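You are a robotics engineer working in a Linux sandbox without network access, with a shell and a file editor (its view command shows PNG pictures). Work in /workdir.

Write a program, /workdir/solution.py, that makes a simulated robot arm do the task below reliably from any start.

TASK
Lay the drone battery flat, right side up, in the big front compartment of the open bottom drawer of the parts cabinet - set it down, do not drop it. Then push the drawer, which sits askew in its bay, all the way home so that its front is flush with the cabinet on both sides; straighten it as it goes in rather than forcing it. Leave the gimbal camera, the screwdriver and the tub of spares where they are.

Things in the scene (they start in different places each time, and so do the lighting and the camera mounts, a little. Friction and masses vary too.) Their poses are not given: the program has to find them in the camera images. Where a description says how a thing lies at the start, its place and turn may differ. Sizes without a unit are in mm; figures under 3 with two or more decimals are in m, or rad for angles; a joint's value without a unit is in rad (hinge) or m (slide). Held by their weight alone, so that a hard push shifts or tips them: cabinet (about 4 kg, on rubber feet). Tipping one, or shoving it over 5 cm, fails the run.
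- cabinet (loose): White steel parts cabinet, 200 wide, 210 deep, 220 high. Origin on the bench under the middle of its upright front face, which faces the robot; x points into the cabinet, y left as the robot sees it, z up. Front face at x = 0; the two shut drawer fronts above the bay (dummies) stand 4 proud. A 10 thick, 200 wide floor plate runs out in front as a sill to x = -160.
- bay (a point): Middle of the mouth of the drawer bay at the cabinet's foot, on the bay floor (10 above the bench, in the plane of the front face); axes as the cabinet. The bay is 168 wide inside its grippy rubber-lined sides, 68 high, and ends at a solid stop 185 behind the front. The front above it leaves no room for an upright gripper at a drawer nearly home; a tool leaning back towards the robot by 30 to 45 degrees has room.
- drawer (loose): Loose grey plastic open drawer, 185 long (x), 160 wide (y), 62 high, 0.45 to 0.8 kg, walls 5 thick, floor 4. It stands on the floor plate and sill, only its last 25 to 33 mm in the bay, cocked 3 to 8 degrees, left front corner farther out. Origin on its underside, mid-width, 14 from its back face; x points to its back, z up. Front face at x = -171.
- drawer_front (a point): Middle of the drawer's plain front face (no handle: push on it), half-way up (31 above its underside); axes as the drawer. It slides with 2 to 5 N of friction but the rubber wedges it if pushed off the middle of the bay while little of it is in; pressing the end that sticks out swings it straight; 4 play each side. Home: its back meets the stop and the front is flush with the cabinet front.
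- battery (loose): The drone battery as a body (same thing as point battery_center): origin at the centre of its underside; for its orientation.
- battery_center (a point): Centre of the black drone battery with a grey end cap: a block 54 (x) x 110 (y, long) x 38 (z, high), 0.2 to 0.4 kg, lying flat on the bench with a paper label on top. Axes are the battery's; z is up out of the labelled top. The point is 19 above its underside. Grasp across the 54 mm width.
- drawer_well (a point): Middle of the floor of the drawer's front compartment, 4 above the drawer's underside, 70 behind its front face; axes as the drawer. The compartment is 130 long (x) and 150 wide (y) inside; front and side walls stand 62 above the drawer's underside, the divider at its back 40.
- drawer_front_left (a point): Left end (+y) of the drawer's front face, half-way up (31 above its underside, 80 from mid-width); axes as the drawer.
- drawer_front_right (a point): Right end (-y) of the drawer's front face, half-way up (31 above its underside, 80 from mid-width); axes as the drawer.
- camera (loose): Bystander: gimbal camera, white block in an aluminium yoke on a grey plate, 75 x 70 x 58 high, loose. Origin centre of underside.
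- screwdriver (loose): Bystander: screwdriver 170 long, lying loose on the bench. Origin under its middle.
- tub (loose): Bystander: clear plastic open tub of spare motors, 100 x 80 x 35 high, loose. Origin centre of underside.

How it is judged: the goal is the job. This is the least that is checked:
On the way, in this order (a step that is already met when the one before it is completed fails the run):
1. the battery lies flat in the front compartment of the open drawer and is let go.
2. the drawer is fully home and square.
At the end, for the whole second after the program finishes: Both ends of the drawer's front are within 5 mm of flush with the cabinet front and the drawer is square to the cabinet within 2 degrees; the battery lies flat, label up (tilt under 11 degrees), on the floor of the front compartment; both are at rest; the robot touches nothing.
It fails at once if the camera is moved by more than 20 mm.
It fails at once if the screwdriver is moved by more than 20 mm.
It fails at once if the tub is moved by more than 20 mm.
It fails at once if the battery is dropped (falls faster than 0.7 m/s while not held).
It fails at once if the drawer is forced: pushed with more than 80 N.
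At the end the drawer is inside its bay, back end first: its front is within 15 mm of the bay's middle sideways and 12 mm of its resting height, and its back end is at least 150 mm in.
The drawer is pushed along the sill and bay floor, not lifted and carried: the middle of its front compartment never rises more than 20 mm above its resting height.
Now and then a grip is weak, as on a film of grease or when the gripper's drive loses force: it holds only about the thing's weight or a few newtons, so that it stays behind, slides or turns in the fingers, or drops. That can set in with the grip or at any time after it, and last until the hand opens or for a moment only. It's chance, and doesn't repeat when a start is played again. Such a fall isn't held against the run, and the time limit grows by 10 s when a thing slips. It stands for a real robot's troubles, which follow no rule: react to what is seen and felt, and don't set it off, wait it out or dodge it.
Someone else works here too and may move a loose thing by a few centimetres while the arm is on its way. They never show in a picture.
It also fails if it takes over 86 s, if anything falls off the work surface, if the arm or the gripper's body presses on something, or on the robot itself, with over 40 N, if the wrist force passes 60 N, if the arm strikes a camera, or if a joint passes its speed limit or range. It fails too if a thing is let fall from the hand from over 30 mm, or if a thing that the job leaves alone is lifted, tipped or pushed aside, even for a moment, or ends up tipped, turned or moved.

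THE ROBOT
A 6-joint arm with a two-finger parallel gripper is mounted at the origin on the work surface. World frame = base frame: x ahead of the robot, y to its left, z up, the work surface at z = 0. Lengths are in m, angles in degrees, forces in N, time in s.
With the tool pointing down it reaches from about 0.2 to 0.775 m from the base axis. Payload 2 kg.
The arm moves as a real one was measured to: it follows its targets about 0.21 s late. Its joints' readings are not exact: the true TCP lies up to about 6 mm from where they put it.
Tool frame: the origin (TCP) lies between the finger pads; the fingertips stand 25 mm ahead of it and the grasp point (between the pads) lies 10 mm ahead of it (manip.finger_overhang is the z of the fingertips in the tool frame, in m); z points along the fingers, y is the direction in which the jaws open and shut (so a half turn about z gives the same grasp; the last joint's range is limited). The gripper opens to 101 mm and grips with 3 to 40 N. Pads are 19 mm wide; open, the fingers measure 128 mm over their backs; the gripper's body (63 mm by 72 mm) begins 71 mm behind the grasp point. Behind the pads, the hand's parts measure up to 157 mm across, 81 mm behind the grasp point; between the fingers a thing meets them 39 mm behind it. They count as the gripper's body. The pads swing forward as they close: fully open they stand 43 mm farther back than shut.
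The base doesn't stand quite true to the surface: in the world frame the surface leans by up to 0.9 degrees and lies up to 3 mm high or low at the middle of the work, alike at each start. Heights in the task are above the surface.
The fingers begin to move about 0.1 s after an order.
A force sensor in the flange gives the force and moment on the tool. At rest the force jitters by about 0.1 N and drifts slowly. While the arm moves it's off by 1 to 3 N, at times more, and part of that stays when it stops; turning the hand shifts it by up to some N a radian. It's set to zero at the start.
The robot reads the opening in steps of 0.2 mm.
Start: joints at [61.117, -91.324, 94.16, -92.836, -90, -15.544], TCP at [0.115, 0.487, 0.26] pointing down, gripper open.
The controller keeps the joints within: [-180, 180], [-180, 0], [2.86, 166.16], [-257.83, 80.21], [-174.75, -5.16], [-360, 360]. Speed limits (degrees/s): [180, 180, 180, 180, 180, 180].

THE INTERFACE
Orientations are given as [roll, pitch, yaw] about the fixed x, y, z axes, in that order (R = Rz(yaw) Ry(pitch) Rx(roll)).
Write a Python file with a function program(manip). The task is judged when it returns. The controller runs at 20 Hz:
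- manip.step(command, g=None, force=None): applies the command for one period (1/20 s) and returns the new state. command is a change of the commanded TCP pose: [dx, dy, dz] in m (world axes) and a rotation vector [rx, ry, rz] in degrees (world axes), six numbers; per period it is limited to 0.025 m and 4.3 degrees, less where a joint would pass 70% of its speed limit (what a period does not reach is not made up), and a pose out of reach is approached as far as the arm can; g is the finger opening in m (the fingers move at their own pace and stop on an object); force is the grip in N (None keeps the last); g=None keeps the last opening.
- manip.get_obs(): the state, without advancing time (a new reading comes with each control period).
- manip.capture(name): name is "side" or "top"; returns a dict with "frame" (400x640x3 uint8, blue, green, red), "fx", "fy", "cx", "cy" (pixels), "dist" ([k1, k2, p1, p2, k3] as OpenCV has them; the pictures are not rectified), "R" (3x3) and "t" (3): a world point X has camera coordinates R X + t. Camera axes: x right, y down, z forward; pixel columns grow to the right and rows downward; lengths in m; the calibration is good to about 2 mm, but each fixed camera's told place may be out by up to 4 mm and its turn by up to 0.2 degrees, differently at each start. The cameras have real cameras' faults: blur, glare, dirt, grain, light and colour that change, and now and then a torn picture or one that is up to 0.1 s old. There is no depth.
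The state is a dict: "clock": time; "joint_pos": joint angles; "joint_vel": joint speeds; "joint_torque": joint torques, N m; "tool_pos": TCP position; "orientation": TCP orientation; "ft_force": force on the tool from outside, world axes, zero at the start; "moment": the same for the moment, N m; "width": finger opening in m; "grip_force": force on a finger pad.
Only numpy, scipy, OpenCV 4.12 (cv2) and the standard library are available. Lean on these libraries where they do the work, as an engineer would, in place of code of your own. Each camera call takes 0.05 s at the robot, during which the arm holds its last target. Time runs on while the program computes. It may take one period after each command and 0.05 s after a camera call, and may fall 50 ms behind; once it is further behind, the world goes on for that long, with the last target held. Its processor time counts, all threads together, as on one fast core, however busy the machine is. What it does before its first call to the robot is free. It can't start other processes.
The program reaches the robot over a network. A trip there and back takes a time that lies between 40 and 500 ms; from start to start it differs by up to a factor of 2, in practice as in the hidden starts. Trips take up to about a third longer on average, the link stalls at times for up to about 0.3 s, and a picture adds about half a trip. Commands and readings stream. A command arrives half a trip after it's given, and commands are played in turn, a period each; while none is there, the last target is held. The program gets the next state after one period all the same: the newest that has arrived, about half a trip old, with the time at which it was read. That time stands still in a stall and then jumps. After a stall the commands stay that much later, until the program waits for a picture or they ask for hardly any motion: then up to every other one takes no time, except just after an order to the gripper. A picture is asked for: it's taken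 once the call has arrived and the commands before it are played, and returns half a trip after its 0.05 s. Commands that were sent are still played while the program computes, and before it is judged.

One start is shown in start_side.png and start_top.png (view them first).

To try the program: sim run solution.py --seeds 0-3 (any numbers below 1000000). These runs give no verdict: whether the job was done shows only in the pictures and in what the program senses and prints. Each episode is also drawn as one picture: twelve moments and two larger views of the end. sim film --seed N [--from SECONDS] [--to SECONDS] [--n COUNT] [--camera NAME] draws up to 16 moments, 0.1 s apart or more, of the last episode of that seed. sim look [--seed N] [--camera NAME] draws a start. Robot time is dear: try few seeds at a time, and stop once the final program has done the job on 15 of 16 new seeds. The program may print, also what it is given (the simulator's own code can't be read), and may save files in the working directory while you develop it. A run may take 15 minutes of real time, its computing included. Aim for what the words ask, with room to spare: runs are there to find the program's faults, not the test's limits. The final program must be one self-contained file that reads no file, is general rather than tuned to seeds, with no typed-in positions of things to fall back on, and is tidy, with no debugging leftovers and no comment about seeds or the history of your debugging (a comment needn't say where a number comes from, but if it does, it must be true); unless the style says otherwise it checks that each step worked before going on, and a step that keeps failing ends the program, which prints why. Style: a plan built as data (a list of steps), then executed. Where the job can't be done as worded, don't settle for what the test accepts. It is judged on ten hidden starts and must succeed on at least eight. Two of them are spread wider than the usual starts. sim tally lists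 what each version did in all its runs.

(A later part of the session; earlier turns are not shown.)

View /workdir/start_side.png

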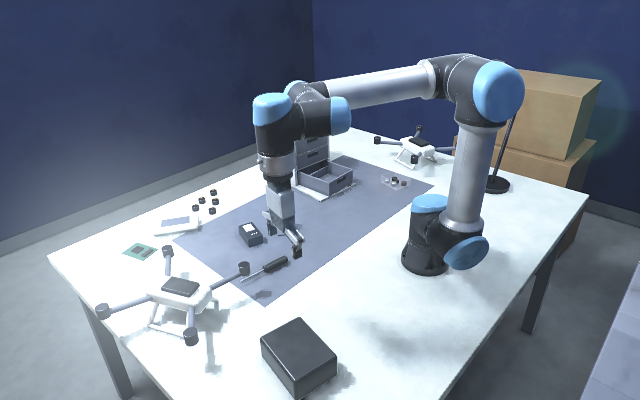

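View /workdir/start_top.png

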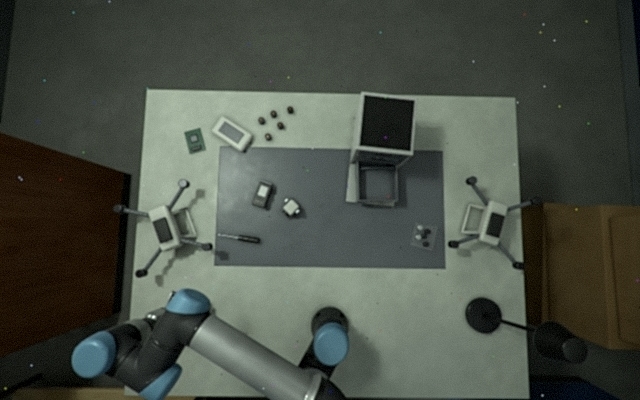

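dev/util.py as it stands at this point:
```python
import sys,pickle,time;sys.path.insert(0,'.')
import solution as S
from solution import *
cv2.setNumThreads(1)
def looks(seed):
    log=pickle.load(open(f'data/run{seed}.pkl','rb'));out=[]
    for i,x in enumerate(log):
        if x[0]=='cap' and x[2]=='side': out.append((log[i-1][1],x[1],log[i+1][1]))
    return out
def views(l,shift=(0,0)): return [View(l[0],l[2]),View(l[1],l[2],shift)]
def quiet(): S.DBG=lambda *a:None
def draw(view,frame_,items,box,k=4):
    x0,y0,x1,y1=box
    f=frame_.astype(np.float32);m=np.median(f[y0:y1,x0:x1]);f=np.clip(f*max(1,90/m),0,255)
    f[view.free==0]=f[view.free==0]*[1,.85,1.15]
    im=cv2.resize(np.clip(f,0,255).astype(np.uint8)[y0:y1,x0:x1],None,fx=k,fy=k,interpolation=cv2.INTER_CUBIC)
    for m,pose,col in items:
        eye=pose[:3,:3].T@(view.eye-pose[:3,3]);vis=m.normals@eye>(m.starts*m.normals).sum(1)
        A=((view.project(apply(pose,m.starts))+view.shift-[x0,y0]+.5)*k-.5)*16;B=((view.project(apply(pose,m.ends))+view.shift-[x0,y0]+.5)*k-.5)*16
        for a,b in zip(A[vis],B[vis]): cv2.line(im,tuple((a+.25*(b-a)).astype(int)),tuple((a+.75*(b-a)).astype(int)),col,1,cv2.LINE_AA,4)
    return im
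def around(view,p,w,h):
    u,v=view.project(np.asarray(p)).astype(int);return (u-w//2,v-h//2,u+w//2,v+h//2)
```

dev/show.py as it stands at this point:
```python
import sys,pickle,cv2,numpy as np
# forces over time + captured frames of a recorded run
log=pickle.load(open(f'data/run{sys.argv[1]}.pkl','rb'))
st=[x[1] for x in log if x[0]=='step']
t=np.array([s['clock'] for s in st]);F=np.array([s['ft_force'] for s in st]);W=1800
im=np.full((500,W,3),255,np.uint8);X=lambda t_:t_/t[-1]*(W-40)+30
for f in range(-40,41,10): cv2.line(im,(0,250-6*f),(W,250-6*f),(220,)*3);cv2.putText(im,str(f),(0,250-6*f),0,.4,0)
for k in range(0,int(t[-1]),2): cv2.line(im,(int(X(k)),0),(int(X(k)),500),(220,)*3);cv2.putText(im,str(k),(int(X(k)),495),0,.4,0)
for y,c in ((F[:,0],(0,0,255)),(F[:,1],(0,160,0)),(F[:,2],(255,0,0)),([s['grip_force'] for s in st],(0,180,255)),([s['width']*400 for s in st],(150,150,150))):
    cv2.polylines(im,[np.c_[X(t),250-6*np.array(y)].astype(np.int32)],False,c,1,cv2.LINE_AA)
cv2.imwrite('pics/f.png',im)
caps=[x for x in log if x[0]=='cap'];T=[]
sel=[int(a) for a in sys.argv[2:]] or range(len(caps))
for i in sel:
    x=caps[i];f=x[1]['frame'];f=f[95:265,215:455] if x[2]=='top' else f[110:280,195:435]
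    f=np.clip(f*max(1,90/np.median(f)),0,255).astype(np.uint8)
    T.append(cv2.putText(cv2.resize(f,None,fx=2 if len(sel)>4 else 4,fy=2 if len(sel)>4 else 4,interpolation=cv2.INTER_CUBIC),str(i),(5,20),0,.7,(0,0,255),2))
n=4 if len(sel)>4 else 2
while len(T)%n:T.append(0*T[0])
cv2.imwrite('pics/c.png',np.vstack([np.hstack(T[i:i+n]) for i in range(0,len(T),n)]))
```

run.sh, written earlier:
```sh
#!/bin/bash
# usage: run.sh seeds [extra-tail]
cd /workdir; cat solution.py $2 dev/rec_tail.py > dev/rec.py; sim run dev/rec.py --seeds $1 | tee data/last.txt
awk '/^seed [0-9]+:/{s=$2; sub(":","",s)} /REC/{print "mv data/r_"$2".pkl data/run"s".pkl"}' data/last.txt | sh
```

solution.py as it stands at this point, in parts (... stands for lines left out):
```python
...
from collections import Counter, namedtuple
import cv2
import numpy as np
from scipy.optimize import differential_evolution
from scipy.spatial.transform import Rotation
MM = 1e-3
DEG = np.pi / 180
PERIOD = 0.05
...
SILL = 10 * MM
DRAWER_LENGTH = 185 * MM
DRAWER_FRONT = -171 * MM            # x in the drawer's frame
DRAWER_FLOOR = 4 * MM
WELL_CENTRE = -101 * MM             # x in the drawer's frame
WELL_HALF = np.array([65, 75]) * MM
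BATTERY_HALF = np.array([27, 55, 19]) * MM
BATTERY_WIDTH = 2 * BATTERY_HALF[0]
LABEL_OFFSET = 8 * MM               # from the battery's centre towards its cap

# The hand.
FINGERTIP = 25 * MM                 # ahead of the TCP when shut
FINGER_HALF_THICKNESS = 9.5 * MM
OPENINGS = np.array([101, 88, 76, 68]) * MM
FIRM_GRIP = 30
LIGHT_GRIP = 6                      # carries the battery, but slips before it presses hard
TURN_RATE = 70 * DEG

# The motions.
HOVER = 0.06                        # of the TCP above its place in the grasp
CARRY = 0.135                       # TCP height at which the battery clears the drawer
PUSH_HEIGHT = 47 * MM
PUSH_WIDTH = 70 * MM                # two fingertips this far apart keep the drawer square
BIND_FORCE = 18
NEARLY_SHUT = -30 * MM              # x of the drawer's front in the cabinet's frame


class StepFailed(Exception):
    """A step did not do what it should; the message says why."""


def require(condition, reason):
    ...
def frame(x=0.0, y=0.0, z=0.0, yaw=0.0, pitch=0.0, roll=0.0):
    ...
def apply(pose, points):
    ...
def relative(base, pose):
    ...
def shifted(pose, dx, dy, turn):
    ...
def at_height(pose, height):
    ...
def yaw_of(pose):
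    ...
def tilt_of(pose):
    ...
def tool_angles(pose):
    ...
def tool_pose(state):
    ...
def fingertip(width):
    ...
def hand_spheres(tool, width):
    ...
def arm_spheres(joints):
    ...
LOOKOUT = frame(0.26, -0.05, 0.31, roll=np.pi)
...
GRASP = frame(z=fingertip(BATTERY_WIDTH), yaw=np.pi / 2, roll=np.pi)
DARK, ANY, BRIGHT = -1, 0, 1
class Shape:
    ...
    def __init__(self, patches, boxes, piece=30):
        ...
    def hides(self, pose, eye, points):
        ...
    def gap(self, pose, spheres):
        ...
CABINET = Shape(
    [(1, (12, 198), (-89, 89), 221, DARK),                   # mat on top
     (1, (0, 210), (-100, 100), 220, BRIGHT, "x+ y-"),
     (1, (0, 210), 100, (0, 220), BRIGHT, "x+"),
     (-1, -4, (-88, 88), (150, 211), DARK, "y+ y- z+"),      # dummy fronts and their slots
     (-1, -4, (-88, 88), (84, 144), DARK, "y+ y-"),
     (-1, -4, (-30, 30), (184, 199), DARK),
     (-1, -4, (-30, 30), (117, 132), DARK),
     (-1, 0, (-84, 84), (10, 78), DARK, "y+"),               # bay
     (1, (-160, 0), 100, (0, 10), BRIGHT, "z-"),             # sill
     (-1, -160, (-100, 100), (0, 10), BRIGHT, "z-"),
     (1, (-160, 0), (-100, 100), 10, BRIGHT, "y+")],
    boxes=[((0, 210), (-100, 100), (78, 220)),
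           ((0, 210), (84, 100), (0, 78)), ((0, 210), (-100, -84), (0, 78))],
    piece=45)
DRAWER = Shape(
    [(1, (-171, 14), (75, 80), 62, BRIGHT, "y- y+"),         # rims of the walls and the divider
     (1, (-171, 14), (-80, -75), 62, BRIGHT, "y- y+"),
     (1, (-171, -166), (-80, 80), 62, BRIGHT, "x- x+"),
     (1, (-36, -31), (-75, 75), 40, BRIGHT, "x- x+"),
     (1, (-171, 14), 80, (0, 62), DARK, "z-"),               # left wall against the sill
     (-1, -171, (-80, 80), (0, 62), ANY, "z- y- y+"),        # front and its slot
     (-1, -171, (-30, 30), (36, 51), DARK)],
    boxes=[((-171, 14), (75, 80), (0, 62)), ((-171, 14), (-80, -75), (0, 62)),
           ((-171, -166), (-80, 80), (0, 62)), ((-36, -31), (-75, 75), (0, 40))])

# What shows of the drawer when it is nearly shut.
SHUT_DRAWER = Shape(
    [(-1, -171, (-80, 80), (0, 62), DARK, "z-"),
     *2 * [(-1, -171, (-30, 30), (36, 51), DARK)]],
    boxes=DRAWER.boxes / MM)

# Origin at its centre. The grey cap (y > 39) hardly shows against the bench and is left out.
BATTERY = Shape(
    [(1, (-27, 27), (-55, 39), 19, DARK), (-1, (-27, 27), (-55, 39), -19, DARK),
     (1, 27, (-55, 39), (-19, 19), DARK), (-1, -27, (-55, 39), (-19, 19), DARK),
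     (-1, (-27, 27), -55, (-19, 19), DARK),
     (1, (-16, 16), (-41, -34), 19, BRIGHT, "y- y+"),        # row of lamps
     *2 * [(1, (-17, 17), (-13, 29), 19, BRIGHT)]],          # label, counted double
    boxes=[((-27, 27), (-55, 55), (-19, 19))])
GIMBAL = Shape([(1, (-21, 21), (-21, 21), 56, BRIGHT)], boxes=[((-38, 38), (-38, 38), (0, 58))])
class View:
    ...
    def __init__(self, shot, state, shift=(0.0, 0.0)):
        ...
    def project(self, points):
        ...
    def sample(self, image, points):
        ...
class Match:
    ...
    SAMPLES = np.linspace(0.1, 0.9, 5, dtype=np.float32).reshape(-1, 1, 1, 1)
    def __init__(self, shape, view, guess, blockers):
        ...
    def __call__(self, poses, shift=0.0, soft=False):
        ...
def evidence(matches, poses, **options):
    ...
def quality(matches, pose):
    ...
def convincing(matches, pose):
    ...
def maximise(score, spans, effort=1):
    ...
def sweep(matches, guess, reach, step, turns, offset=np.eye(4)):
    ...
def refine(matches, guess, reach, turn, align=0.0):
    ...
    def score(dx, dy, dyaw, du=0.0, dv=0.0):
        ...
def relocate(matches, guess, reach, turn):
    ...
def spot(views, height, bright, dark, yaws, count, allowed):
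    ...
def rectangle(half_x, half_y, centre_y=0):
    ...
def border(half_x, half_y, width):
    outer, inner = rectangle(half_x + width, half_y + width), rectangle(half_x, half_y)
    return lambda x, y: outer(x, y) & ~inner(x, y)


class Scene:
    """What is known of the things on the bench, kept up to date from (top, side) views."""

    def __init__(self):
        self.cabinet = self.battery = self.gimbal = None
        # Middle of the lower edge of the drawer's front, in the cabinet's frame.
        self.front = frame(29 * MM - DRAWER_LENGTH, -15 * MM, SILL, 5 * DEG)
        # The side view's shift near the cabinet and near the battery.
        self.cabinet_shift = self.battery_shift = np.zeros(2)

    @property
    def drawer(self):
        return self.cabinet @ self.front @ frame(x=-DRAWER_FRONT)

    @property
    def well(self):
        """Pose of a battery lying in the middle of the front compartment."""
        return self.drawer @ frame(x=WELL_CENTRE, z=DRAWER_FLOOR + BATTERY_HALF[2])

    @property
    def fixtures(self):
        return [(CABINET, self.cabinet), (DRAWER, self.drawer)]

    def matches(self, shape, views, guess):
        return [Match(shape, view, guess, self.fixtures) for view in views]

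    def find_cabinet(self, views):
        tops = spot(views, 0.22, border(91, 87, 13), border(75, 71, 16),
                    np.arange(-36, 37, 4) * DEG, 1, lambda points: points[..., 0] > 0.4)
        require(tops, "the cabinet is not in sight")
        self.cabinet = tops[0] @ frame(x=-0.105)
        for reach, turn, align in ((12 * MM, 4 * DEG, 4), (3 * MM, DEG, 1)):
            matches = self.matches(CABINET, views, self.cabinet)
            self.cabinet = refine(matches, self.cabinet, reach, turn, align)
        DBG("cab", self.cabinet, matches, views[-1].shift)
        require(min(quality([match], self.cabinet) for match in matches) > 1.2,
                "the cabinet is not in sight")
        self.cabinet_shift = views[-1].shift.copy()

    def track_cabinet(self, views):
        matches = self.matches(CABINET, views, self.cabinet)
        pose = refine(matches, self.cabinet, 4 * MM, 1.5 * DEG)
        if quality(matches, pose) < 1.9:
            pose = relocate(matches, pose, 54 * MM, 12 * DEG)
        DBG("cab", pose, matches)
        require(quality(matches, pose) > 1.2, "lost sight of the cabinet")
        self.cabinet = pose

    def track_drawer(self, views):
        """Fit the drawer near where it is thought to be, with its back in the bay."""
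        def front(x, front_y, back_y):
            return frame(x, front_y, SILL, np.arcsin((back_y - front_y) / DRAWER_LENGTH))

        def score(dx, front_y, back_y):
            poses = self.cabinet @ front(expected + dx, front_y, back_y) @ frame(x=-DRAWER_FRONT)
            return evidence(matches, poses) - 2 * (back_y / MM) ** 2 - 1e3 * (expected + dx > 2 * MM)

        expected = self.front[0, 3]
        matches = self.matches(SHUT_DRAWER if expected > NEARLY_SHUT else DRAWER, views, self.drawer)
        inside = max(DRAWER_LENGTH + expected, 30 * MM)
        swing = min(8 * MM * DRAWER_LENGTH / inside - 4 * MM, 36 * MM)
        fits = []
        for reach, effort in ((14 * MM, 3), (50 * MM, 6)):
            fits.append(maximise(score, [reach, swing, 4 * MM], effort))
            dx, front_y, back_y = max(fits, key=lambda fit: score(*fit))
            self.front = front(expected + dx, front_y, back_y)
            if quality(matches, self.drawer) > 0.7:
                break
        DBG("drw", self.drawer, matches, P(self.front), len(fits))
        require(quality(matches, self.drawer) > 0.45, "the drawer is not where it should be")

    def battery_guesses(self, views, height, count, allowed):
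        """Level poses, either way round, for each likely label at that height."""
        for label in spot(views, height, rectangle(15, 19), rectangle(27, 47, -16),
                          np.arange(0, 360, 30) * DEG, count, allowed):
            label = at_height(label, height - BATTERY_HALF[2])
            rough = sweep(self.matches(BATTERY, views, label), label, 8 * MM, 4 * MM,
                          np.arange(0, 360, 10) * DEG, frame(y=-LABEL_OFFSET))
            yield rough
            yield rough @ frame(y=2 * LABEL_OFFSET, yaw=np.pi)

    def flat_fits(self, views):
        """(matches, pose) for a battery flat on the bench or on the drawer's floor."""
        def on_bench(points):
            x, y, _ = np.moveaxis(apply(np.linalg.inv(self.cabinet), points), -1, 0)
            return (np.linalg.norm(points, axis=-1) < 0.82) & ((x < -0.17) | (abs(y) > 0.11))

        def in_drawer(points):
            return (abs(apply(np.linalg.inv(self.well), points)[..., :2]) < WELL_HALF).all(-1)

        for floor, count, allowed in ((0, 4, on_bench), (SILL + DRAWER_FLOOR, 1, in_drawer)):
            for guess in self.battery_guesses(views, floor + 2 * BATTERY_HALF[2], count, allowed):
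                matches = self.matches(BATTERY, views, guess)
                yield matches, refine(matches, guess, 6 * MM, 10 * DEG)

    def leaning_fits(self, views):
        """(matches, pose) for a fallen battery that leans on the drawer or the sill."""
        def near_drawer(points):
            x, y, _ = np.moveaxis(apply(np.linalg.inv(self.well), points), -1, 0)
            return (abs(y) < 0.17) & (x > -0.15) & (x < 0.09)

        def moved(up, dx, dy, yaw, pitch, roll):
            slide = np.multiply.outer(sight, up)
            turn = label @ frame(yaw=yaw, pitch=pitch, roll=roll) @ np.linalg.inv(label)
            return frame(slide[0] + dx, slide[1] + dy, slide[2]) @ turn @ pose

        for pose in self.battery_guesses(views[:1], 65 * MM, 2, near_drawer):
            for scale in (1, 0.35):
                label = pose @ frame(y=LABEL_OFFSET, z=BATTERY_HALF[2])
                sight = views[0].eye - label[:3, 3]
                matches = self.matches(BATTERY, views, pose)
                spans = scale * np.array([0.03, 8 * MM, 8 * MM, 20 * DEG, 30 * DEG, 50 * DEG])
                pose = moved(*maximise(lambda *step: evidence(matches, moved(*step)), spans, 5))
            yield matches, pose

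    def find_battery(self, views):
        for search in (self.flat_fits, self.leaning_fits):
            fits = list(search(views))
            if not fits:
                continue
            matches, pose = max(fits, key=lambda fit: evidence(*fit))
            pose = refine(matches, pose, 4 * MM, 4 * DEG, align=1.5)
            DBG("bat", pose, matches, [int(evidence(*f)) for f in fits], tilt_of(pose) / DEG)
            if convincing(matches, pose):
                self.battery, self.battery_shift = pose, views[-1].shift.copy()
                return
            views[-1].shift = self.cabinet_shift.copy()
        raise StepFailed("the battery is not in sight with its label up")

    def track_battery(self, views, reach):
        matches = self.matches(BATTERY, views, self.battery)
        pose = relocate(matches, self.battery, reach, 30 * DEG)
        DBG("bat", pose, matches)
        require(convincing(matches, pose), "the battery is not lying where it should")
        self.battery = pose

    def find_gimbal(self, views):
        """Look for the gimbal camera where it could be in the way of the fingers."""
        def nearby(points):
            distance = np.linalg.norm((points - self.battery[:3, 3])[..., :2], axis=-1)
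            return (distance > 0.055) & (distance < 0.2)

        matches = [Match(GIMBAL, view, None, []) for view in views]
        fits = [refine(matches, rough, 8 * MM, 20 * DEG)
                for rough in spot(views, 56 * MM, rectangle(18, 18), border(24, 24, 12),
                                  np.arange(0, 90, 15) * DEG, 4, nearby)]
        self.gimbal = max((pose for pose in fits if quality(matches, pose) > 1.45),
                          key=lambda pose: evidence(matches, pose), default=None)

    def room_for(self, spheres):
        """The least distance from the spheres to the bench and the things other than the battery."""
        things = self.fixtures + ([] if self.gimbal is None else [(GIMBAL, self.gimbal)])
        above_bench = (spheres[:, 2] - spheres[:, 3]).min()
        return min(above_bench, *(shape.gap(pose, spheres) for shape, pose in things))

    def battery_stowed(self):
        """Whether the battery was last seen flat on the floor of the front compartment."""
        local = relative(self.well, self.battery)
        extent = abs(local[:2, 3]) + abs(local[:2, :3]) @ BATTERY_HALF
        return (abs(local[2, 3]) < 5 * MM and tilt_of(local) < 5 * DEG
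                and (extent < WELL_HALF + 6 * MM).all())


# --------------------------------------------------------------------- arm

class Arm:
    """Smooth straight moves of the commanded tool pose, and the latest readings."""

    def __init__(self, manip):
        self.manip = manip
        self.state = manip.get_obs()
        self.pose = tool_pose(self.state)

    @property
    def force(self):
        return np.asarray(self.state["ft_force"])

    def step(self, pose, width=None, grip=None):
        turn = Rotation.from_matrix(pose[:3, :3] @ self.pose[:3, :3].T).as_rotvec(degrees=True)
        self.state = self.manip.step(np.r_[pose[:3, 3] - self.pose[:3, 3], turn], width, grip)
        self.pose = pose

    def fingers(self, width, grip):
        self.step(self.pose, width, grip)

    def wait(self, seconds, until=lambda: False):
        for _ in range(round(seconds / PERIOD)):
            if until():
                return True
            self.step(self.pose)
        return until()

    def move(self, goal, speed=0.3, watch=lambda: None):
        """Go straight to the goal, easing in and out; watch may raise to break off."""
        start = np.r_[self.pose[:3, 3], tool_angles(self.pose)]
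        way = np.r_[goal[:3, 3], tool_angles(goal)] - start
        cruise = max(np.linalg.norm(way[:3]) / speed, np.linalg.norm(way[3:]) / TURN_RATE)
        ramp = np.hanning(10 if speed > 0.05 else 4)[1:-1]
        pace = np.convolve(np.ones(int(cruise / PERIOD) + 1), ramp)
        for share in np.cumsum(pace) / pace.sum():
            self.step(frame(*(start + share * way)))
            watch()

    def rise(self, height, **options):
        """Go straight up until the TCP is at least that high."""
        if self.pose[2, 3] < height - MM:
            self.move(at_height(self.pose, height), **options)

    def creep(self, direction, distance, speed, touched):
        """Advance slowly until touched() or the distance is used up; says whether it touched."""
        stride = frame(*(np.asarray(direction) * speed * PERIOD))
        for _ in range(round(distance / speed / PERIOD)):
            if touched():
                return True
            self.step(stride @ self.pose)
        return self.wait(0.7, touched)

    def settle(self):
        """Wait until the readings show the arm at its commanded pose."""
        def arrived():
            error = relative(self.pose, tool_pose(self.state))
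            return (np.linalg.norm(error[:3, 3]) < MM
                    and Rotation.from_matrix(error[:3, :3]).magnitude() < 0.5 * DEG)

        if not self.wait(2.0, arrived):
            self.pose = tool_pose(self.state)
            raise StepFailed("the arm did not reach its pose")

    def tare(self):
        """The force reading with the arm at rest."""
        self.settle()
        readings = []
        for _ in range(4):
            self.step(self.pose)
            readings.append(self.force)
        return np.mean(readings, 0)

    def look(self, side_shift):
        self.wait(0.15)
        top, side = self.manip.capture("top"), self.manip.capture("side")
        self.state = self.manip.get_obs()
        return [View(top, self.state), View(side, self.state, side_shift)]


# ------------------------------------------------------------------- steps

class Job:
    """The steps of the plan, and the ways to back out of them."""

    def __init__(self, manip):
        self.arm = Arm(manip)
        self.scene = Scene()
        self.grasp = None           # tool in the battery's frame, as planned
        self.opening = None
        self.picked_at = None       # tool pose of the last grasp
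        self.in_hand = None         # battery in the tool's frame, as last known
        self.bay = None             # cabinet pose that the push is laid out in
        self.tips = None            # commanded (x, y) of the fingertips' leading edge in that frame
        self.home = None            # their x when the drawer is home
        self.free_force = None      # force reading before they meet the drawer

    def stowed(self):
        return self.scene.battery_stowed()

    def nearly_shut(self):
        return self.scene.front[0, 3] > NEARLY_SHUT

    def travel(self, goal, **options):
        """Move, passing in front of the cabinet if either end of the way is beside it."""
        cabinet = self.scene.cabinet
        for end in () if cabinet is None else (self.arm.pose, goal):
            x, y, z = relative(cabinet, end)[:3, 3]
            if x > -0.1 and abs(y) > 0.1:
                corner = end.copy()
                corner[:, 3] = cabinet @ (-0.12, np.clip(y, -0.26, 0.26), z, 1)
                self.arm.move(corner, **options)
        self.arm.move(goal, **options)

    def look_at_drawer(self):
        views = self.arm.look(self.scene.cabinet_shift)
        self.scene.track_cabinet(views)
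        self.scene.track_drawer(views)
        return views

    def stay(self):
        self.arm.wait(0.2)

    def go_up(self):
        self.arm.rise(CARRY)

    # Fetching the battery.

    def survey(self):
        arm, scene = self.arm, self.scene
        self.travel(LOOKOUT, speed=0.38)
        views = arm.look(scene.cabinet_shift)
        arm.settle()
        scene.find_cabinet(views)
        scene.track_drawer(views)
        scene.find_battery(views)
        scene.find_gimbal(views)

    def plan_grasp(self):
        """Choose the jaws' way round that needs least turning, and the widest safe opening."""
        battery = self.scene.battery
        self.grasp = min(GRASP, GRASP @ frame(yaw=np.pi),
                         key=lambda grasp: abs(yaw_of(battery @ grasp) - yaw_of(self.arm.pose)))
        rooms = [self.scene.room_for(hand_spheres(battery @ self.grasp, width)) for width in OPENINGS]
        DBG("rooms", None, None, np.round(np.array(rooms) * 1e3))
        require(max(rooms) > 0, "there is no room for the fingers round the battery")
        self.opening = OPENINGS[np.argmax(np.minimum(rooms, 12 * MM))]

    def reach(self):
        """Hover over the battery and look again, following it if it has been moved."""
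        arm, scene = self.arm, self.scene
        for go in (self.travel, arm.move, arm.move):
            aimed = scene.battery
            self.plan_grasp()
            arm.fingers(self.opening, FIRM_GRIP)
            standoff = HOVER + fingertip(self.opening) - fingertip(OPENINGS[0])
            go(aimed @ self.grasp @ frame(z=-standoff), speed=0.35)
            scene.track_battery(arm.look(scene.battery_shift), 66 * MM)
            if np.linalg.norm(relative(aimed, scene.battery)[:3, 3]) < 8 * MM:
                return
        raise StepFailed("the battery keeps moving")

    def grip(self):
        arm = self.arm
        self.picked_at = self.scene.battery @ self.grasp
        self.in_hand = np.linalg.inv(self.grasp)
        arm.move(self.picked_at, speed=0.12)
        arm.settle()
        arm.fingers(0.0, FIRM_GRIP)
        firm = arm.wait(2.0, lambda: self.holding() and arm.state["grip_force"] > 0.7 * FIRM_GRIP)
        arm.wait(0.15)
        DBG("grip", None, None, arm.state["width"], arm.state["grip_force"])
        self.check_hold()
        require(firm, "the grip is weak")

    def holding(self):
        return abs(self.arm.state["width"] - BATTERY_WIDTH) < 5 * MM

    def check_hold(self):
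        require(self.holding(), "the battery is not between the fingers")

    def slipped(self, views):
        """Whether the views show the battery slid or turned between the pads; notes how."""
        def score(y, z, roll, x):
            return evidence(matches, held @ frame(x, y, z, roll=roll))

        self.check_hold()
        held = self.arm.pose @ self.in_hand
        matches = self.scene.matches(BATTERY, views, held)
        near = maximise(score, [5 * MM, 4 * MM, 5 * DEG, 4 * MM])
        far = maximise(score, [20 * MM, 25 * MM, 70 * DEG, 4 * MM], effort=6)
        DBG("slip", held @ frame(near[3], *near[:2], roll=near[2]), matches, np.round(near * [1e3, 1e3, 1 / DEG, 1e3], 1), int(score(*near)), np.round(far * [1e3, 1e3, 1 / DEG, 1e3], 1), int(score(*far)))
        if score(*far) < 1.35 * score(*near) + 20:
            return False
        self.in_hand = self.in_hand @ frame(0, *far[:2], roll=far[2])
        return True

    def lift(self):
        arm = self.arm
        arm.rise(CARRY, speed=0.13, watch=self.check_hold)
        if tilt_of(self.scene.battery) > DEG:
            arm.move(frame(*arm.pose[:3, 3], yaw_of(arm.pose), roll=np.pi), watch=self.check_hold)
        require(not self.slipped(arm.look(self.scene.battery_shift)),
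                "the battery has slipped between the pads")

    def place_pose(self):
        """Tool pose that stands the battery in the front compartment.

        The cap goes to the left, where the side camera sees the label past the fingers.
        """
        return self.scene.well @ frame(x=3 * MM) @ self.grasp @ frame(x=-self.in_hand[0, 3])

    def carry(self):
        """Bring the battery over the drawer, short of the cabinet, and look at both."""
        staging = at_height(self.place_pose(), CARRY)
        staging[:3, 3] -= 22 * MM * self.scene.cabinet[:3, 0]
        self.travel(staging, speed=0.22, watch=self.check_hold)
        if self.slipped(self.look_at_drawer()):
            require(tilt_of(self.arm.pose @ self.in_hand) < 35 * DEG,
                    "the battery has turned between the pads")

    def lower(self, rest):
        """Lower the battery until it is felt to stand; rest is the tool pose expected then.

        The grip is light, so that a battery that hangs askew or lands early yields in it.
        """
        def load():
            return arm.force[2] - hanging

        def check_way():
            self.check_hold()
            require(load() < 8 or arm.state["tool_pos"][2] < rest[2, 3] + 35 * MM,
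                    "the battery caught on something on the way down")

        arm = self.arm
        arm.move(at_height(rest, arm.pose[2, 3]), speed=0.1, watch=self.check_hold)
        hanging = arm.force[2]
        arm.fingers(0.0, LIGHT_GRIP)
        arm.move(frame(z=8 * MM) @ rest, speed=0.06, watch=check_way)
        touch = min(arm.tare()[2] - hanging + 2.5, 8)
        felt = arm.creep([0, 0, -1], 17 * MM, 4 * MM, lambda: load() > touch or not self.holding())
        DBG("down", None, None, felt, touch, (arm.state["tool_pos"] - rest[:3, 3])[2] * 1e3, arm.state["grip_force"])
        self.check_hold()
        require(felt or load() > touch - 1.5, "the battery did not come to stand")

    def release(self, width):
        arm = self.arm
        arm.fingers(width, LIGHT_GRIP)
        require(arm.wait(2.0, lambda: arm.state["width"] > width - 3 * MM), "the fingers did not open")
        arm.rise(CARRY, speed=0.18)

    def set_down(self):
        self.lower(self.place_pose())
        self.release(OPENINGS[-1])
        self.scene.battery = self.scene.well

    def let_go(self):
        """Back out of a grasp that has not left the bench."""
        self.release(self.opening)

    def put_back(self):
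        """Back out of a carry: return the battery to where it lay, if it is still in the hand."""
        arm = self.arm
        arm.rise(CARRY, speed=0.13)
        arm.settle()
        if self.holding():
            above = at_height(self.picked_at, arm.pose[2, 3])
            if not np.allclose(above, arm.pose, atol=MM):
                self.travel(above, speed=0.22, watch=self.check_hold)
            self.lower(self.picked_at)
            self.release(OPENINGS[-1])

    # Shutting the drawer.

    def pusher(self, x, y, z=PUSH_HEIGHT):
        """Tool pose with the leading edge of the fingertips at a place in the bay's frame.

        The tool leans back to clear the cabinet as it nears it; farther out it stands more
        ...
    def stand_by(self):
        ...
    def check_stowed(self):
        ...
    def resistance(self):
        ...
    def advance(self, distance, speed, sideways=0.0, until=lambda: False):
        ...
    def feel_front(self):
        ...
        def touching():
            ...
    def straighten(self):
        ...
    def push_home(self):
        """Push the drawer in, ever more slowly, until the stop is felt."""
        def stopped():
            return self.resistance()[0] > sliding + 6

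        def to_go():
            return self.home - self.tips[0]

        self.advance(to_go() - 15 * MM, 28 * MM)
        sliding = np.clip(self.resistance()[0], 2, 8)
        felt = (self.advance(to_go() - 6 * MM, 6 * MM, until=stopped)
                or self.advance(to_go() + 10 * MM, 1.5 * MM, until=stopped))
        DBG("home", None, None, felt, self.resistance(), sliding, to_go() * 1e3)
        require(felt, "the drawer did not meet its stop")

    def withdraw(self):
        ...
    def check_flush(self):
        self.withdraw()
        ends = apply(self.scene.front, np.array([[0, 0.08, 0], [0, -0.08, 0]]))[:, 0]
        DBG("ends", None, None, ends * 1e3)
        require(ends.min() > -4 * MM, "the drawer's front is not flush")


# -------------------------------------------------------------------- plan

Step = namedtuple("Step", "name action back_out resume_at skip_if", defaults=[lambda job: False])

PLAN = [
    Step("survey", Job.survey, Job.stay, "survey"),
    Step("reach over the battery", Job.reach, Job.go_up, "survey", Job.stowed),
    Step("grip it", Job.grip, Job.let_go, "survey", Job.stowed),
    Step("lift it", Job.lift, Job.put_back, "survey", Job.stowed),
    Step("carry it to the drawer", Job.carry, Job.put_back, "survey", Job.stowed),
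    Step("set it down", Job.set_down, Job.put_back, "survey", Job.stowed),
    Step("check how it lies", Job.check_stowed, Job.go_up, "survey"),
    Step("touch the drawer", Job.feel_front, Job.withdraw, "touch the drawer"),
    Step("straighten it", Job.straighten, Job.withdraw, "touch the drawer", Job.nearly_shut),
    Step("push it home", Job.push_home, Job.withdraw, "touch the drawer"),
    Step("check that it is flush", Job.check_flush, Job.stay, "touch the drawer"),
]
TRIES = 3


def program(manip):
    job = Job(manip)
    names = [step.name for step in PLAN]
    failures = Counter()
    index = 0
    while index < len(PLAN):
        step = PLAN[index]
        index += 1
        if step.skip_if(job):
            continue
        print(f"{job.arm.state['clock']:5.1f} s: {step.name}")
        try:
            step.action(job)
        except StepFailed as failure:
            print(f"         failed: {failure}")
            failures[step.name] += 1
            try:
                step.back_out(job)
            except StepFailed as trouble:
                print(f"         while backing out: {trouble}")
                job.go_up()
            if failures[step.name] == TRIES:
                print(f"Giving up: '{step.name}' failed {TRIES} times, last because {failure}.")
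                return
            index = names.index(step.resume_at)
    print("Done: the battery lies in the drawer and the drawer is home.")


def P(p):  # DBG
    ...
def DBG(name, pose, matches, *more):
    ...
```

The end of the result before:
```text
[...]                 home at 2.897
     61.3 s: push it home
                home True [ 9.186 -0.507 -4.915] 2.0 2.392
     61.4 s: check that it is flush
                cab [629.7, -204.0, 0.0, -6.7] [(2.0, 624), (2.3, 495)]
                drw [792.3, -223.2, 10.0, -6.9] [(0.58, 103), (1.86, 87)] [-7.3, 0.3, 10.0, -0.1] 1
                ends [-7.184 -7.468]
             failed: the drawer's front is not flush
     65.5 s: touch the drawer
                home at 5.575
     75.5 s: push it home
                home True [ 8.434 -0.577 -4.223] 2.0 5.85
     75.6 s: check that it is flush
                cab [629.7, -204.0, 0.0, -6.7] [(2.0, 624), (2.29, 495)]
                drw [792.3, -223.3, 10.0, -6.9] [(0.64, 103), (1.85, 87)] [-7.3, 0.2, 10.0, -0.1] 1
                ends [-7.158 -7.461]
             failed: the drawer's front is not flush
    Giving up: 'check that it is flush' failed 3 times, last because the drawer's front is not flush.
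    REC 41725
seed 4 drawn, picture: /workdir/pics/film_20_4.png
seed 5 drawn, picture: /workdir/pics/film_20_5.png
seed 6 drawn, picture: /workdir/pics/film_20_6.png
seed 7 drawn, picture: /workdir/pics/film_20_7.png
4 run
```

```bash
cd /workdir; cat > dev/t6.py <<'E'
from util import *
quiet()
B=DRAWER.boxes/MM
parts={'bottom':Shape([(-1,-171,(-80,80),(0,62),DARK,"z-")],B),'slot z':Shape([(-1,-171,(-30,30),(36,51),DARK,"z-z+")],B),'slot y':Shape([(-1,-171,(-30,30),(36,51),DARK,"y-y+")],B),'top':Shape([(-1,-171,(-80,80),(0,62),BRIGHT,"z+")],B)}
ims=[];F=[]
for seed in map(int,sys.argv[1:]):
    L=looks(seed);s=Scene();vs=views(L[0]);s.find_cabinet(vs)
    l=L[-1];vs=views(l,s.cabinet_shift);s.track_cabinet(vs);s.front=frame(0,0,SILL);xs=np.arange(-14,8,.25)
    r=[]
    for n,sh in parts.items():
        for j,v in enumerate(vs):
            m=Match(sh,v,s.drawer,[]);e=m(s.drawer@frame(x=xs*MM))[0];r.append('%s/%d %5.1f(%3d)'%(n,j,xs[e.argmax()],e.max()))
    print(seed,*r)
    ims.append(np.vstack([draw(v,l[j]['frame'],[(Match(SHUT_DRAWER,v,s.drawer,[]),s.drawer,(0,255,0))],around(v,s.cabinet[:3,3]+[0,0,.05],60,50),8) for j,v in enumerate(vs)]))
cv2.imwrite('pics/a.png',np.hstack(ims[-4:]))
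E
OMP_NUM_THREADS=1 python3 dev/t6.py 0 1 2 3 4 5 6 7; python3 dev/show.py 7
```

View /workdir/pics/a.png

View /workdir/pics/f.png

```text
0 bottom/0  -2.0( 81) bottom/1  -3.2( 90) slot z/0  -3.0( 23) slot z/1  -1.8( 60) slot y/0  -0.5(  1) slot y/1  -3.8( 14) top/0 -14.0( 61) top/1  -5.0( 51)
1 bottom/0  -1.5( 79) bottom/1  -1.5( 68) slot z/0  -3.5( 27) slot z/1  -1.2( 45) slot y/0  -4.2(  1) slot y/1  -1.5( 13) top/0 -14.0( 68) top/1  -5.0(  3)
2 bottom/0  -1.2( 92) bottom/1  -4.0( 92) slot z/0  -3.8( 30) slot z/1  -4.0( 49) slot y/0  -5.5(  1) slot y/1  -0.8( 10) top/0 -14.0( 74) top/1  -7.2( 47)
3 bottom/0  -8.2( 46) bottom/1  -7.2( 62) slot z/0  -4.5( 13) slot z/1   5.0(  0) slot y/0  -3.2(  0) slot y/1  -2.8(  3) top/0   7.8( 27) top/1  -7.2( 21)
4 bottom/0  -1.2( 74) bottom/1  -1.5( 76) slot z/0  -2.5( 25) slot z/1  -1.8( 53) slot y/0  -4.2(  1) slot y/1  -5.2( 13) top/0 -14.0( 73) top/1  -5.0( 38)
5 bottom/0  -1.2( 83) bottom/1  -1.5( 76) slot z/0  -3.0( 25) slot z/1  -2.5( 51) slot y/0  -5.0(  1) slot y/1  -5.8( 12) top/0 -14.0( 66) top/1  -4.5( 26)
6 bottom/0  -4.0( 51) bottom/1  -5.0( 73) slot z/0  -3.5( 20) slot z/1  -4.5( 53) slot y/0  -6.2(  2) slot y/1  -5.0( 14) top/0   6.8( 46) top/1  -8.8( 50)
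7 bottom/0  -5.0( 49) bottom/1  -4.0( 67) slot z/0 -10.0( 13) slot z/1  -3.0( 41) slot y/0  -4.5(  1) slot y/1  -6.2(  8) top/0   7.8( 38) top/1  -7.5( 45)
```

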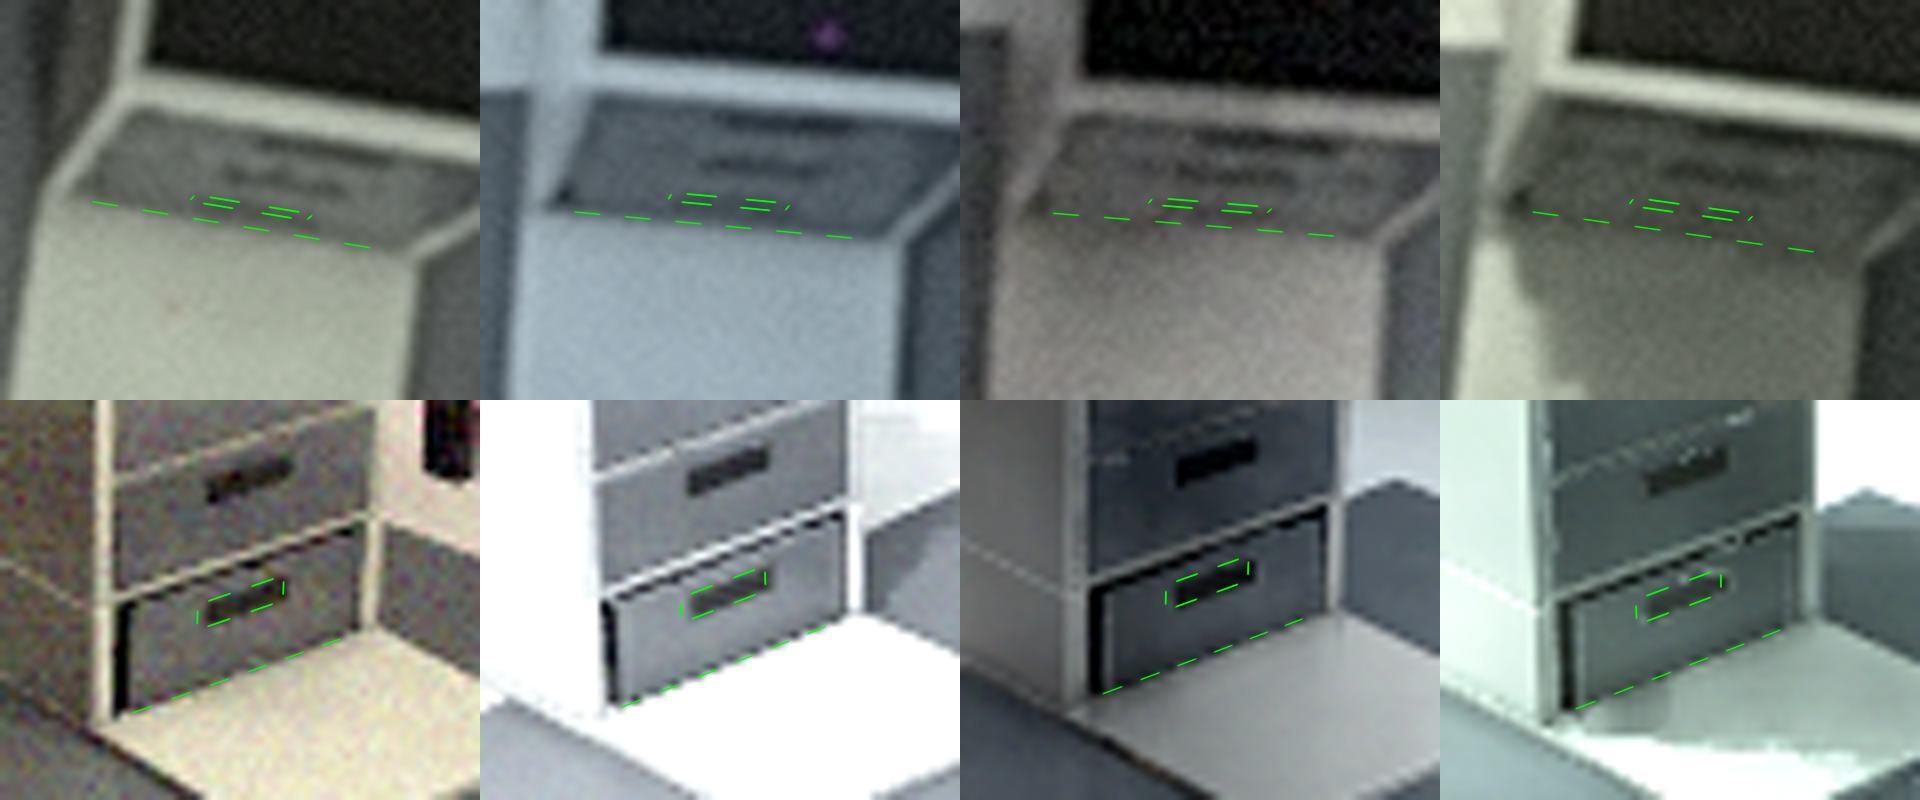

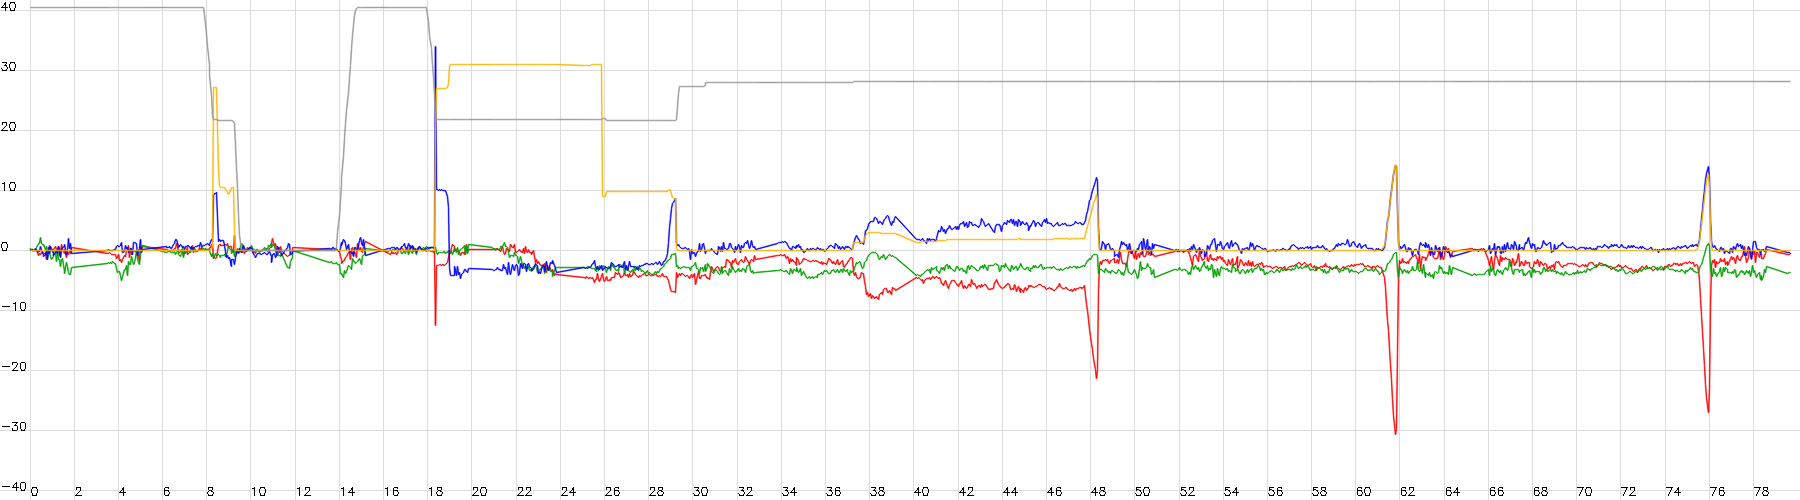

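```bash
cd /workdir; cat > dev/ed.py <<'E'
s=open('/workdir/solution.py').read()
def rep(a,b):
    global s
    assert s.count(a)==1,(s.count(a),a)
    s=s.replace(a,b)
def between(a,b,new):
    global s
    i=s.index(a);j=s.index(b,i);s=s[:i]+new+s[j:]
def save(): open('/workdir/solution.py','w').write(s)
E
cd dev; python3 - <<'E'
from ed import *
rep("FIRM_GRIP = 30\n","SQUEEZE = 48 * MM                   # fingers that lose the battery stop here, not on top of it\nFIRM_GRIP = 30\n")
rep("NEARLY_SHUT =","CONTACT_SHADOW = 3 * MM             # a shut drawer looks this much farther out than it is\nNEARLY_SHUT =")
rep("""        matches = self.matches(SHUT_DRAWER if expected > NEARLY_SHUT else DRAWER, views, self.drawer)
""","""        if expected > NEARLY_SHUT:
            matches = self.matches(SHUT_DRAWER, views[-1:], self.drawer)
        else:
            matches = self.matches(DRAWER, views, self.drawer)
""")
rep("# What shows of the drawer when it is nearly shut.","# What the side camera sees of the drawer when it is nearly shut.")
rep("""        arm.fingers(0.0, FIRM_GRIP)
        firm = arm.wait(2.0, lambda: self.holding() and arm.state["grip_force"] > 0.7 * FIRM_GRIP)
        arm.wait(0.15)
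""","""        arm.fingers(SQUEEZE, LIGHT_GRIP)
        arm.wait(2.0, lambda: arm.state["width"] < BATTERY_WIDTH + 15 * MM)
        arm.fingers(SQUEEZE, FIRM_GRIP)
        arm.wait(1.5, lambda: self.holding() and arm.state["grip_force"] > 0.7 * FIRM_GRIP)
""")
rep("""        self.check_hold()
        require(firm, "the grip is weak")
""","""        self.check_grip()
""")
rep("- BATTERY_WIDTH) < 5 * MM\n","- BATTERY_WIDTH) < 3.5 * MM\n")
rep("""    def slipped(""","""    def check_grip(self):
        self.check_hold()
        require(self.arm.state["grip_force"] > 0.5 * FIRM_GRIP, "the grip is weak")

    def slipped(""")
rep("[5 * MM, 4 * MM, 5 * DEG, 4 * MM])","[7 * MM, 5 * MM, 6 * DEG, 5 * MM], effort=2)")
rep("70 * DEG, 4 * MM], effort=6","70 * DEG, 5 * MM], effort=6")
rep("""        arm.rise(CARRY, speed=0.13, watch=self.check_hold)
        if tilt""","""        arm.rise(CARRY, speed=0.13, watch=self.check_grip)
        if tilt""")
rep("arm.fingers(0.0, LIGHT_GRIP)","arm.fingers(SQUEEZE, LIGHT_GRIP)")
between("        arm.rise(CARRY, speed=0.13)\n        arm.settle()","    # Shutting",'''        above = np.allclose(arm.pose[:2], self.picked_at[:2], atol=MM)
        if not above:
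            arm.rise(CARRY, speed=0.13)
        arm.settle()
        if self.holding():
            if not above:
                self.travel(at_height(self.picked_at, CARRY), speed=0.22, watch=self.check_hold)
            self.lower(self.picked_at)
            self.release(OPENINGS[-1])
        arm.rise(CARRY)

''')
rep("to_go() - 6 * MM, 6 * MM","to_go() - 7 * MM, 6 * MM")
rep("require(ends.min() > -4 * MM,","require(ends.min() + CONTACT_SHADOW > -5 * MM,")
between('Step = namedtuple','def program','''Step = namedtuple("Step", "name action back_out resume_at skip_if tries",
                  defaults=[lambda job: False, 3])

PLAN = [
    Step("survey", Job.survey, Job.stay, "survey"),
    Step("reach over the battery", Job.reach, Job.go_up, "survey", Job.stowed),
    Step("grip it", Job.grip, Job.let_go, "survey", Job.stowed),
    Step("lift it", Job.lift, Job.put_back, "survey", Job.stowed, tries=4),
    Step("carry it to the drawer", Job.carry, Job.put_back, "survey", Job.stowed),
    Step("set it down", Job.set_down, Job.put_back, "survey", Job.stowed),
    Step("check how it lies", Job.check_stowed, Job.go_up, "survey"),
    Step("touch the drawer", Job.feel_front, Job.withdraw, "touch the drawer"),
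    Step("straighten it", Job.straighten, Job.withdraw, "touch the drawer", Job.nearly_shut),
    Step("push it home", Job.push_home, Job.withdraw, "touch the drawer"),
    Step("check that it is flush", Job.check_flush, Job.stay, "touch the drawer", tries=2),
]


''')
rep("== TRIES:","== step.tries:");rep("failed {TRIES} times","failed {step.tries} times")
save()
E
cd ..; dev/run.sh 8-11 | grep -v "cab \[\|rooms"
```

```text
seed 8: ran (45.47 s, 1.94 s of it while the program computed)
  peaks (forces smoothed over 0.04 s; joint_speed as a share of its limit): {'wrist_N': 20.54, 'joint_speed': 0.52}; upsets: ['battery was moved 16 mm at 5.0 s']
  printed:
      0.0 s: survey
                drw [713.3, 11.0, 10.0, 8.0] [(0.71, 417), (1.04, 349)] [-157.7, -16.8, 10.0, 4.5] 1
                bat [533.8, 190.5, 19.0, -87.5] [(1.89, 241), (1.71, 246)] [862, 615, 57, 42, 314, 247, 77, 89, 157, 127] 0.0
      2.8 s: reach over the battery
                bat [542.8, 203.5, 19.0, -85.9] [(0.0, 0), (1.74, 247)]
                bat [543.0, 204.1, 19.0, -85.0] [(0.0, 0), (1.73, 247)]
      7.8 s: grip it
                grip 0.053 31.957
     10.4 s: lift it
                slip [550.1, 201.6, 115.9, -85.0] [(0.05, 2), (1.58, 183)] [ 6.8 -3.1  3.   3.1] 292 [ 7.8 -3.6  3.2  3.8] 293
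     12.6 s: carry it to the drawer
                drw [710.5, 13.6, 10.0, 6.4] [(0.46, 80), (0.97, 334)] [-160.9, -9.8, 10.0, 3.1] 1
                slip [592.1, -0.5, 114.5, 8.0] [(0.0, 0), (2.2, 115)] [ 3.7 -4.5 -0.3 -1.7] 253 [-4.4 -8.7 -0.9  4.1] 254
     15.6 s: set it down
                down True 2.494 2.338 11.174
     22.2 s: check how it lies
                drw [711.8, 13.4, 10.0, 7.4] [(0.81, 430), (1.13, 288)] [-159.2, -14.0, 10.0, 4.3] 1
                bat [612.5, 6.9, 33.0, 13.2] [(1.24, 212), (1.31, 143)]
                stowed [1.6, 6.4, 0.0, 5.7]
     25.8 s: touch the drawer
                home at 4.279
     29.8 s: straighten it
                drw [731.4, 14.0, 10.0, 2.1] [(0.41, 241), (1.32, 224)] [-140.1, 1.5, 10.0, -1.0] 1
     32.2 s: push it home
                home True [ 9.515 -1.172 -4.213] 3.219 4.154
     40.0 s: check that it is flush
                drw [866.1, 22.9, 10.0, 2.2] [(2.31, 90)] [-5.7, 3.3, 10.0, -1.1] 1
                ends [-4.132 -7.193]
    Done: the battery lies in the drawer and the drawer is home.
    REC 12748
seed 9: ran (49.57 s, 2.02 s of it while the program computed)
  peaks (forces smoothed over 0.04 s; joint_speed as a share of its limit): {'wrist_N': 23.87, 'joint_speed': 0.52}; upsets: ['battery was moved 22 mm at 5.7 s']
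  printed:
      0.0 s: survey
                drw [623.9, -181.7, 10.0, 9.8] [(0.63, 412), (1.01, 319)] [-155.2, -21.2, 10.0, 7.5] 1
                bat [567.3, 340.3, 19.0, -40.7] [(1.8, 191), (1.86, 260)] [778, 573, 65, 54, 58, 38, 16, 12, 61, 33] 0.0
      2.7 s: reach over the battery
                bat [547.7, 329.6, 19.0, -41.9] [(0.15, 7), (1.87, 261)]
                bat [547.9, 329.6, 19.0, -41.7] [(0.0, 0), (1.85, 261)]
      8.7 s: grip it
                grip 0.054 31.06
     11.3 s: lift it
                slip [551.3, 327.0, 115.3, -41.7] [(0.0, 0), (1.7, 198)] [ 0.3 -3.6 -1.8  4.2] 338 [ 0.4 -3.4 -1.1  4.1] 338
     13.4 s: carry it to the drawer
                drw [621.2, -182.6, 10.0, 9.6] [(0.66, 151), (1.03, 314)] [-158.0, -21.0, 10.0, 7.2] 1
                slip [507.8, -194.0, 117.5, 9.8] [(0.75, 17), (2.16, 110)] [ 4.8 -1.5 -2.8  3.3] 299 [ 4.9 -1.3 -2.7  3.1] 299
     17.8 s: set it down
                down True 3.372 2.082 11.214
     24.2 s: check how it lies
                drw [624.1, -181.8, 10.0, 9.7] [(0.68, 412), (0.87, 290)] [-155.0, -20.8, 10.0, 7.4] 1
                bat [529.0, -197.0, 33.0, 11.6] [(1.62, 212), (1.69, 136)]
                stowed [4.7, 1.1, -0.0, 1.9]
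     27.9 s: touch the drawer
                home at -5.716
     30.5 s: straighten it
                drw [644.1, -182.4, 10.0, 2.7] [(0.8, 258), (1.29, 208)] [-136.4, -1.3, 10.0, 0.4] 1
     33.4 s: push it home
                home True [11.97  -2.311 -7.963] 4.717 -0.938
     44.3 s: check that it is flush
                drw [777.3, -177.0, 10.0, 2.9] [(2.35, 79)] [-3.8, -2.0, 10.0, 0.6] 1
                ends [-4.598 -3.039]
    Done: the battery lies in the drawer and the drawer is home.
    REC 49030
seed 10: ran (46.97 s, 1.82 s of it while the program computed)
  peaks (forces smoothed over 0.04 s; joint_speed as a share of its limit): {'wrist_N': 23.65, 'joint_speed': 0.54}
  printed:
      0.0 s: survey
                drw [598.2, -229.0, 10.0, -1.1] [(0.67, 413), (1.04, 333)] [-157.7, -21.9, 10.0, 7.2] 1
                bat [496.2, 187.1, 19.0, -146.1] [(1.98, 210), (1.68, 236)] [787, 620, 242, 205, 290, 289, 75, 55, 158, 133] 0.0
      2.9 s: reach over the battery
                bat [496.9, 186.2, 19.0, -146.0] [(0.58, 9), (1.67, 236)]
      6.3 s: grip it
                grip 0.053 32.192
      9.0 s: lift it
                slip [497.8, 184.0, 117.6, -146.0] [(0.54, 10), (1.86, 189)] [ 2.4 -1.4  1.9  0.5] 395 [ 2.5 -1.5  2.   0.4] 395
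     11.3 s: carry it to the drawer
                drw [599.2, -229.2, 10.0, -2.2] [(0.99, 184), (0.91, 259)] [-156.8, -19.1, 10.0, 6.3] 1
                slip [476.9, -216.8, 116.3, -1.1] [(1.36, 37), (2.03, 111)] [ 7.  -2.7 -3.6 -1.7] 334 [10.2 -2.1 -0.7 -1.9] 343
     15.2 s: set it down
                down True 3.579 3.199 11.5
     21.6 s: check how it lies
                drw [597.9, -229.7, 10.0, -1.6] [(0.91, 413), (0.74, 250)] [-158.2, -21.4, 10.0, 6.8] 1
                bat [500.6, -220.3, 33.0, -2.4] [(1.62, 213), (1.5, 138)]
                stowed [3.5, 6.7, 0.0, -0.8]
     25.4 s: touch the drawer
                home at 2.528
     29.1 s: straighten it
                drw [622.7, -232.1, 10.0, -7.1] [(0.65, 273), (1.12, 195)] [-134.4, -4.0, 10.0, 1.3] 1
     32.2 s: push it home
                home True [ 9.967 -0.278 -7.67 ] 2.879 1.458
     41.6 s: check that it is flush
                drw [752.3, -251.8, 10.0, -8.5] [(2.36, 87)] [-4.0, 0.3, 10.0, -0.1] 1
                ends [-3.841 -4.194]
    Done: the battery lies in the drawer and the drawer is home.
    REC 15267
seed 11: ran (48.58 s, 2.06 s of it while the program computed)
  peaks (forces smoothed over 0.04 s; joint_speed as a share of its limit): {'wrist_N': 28.05, 'joint_speed': 0.59}
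  printed:
      0.0 s: survey
                drw [683.4, -206.1, 10.0, -6.5] [(0.43, 415), (1.24, 329)] [-162.6, -11.4, 10.0, 3.3] 1
                bat [487.1, 175.7, 19.0, -154.6] [(1.54, 209), (1.73, 241)] [738, 543, 209, 199, 215, 188, 45, 39, 152, 139] 0.0
      3.0 s: reach over the battery
                bat [487.0, 175.4, 19.0, -155.7] [(0.08, 2), (1.75, 241)]
      6.5 s: grip it
                grip 0.054 24.346
      9.4 s: lift it
                slip [486.7, 170.3, 114.6, -155.7] [(0.29, 8), (1.87, 187)] [ 4.5 -4.4  0.4  2.4] 373 [ 4.5 -4.3  0.3  2.7] 373
     11.9 s: carry it to the drawer
                drw [682.6, -203.6, 10.0, -6.8] [(0.37, 172), (1.14, 314)] [-164.8, -8.4, 10.0, 3.0] 1
                slip [562.2, -184.0, 114.0, -6.5] [(0.07, 5), (1.65, 116)] [ 6.9 -4.9 -2.9 -3. ] 197 [ 8.5 -3.9 -3.  -4.9] 198
     16.1 s: set it down
                down True 2.908 3.774 11.753
     22.6 s: check how it lies
                drw [684.9, -206.0, 10.0, -5.9] [(0.58, 428), (0.84, 237)] [-161.2, -14.3, 10.0, 4.1] 2
                bat [583.1, -184.6, 33.0, -8.1] [(1.02, 212), (1.27, 138)]
                stowed [-2.4, 10.8, 0.0, -2.2]
     26.5 s: touch the drawer
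                home at 6.775
     31.0 s: straighten it
                drw [704.4, -206.6, 10.0, -11.5] [(0.43, 244), (1.16, 217)] [-142.2, 5.1, 10.0, -1.5] 1
     33.9 s: push it home
                home True [10.979 -1.022 -5.84 ] 4.068 2.581
     42.7 s: check that it is flush
                drw [840.7, -231.2, 10.0, -11.0] [(2.3, 90)] [-4.4, 4.1, 10.0, -1.3] 1
                ends [-2.606 -6.15 ]
    Done: the battery lies in the drawer and the drawer is home.
    REC 55432
seed 8 drawn, picture: /workdir/pics/film_24_8.png
seed 9 drawn, picture: /workdir/pics/film_24_9.png
seed 10 drawn, picture: /workdir/pics/film_24_10.png
seed 11 drawn, picture: /workdir/pics/film_24_11.png
4 run
```

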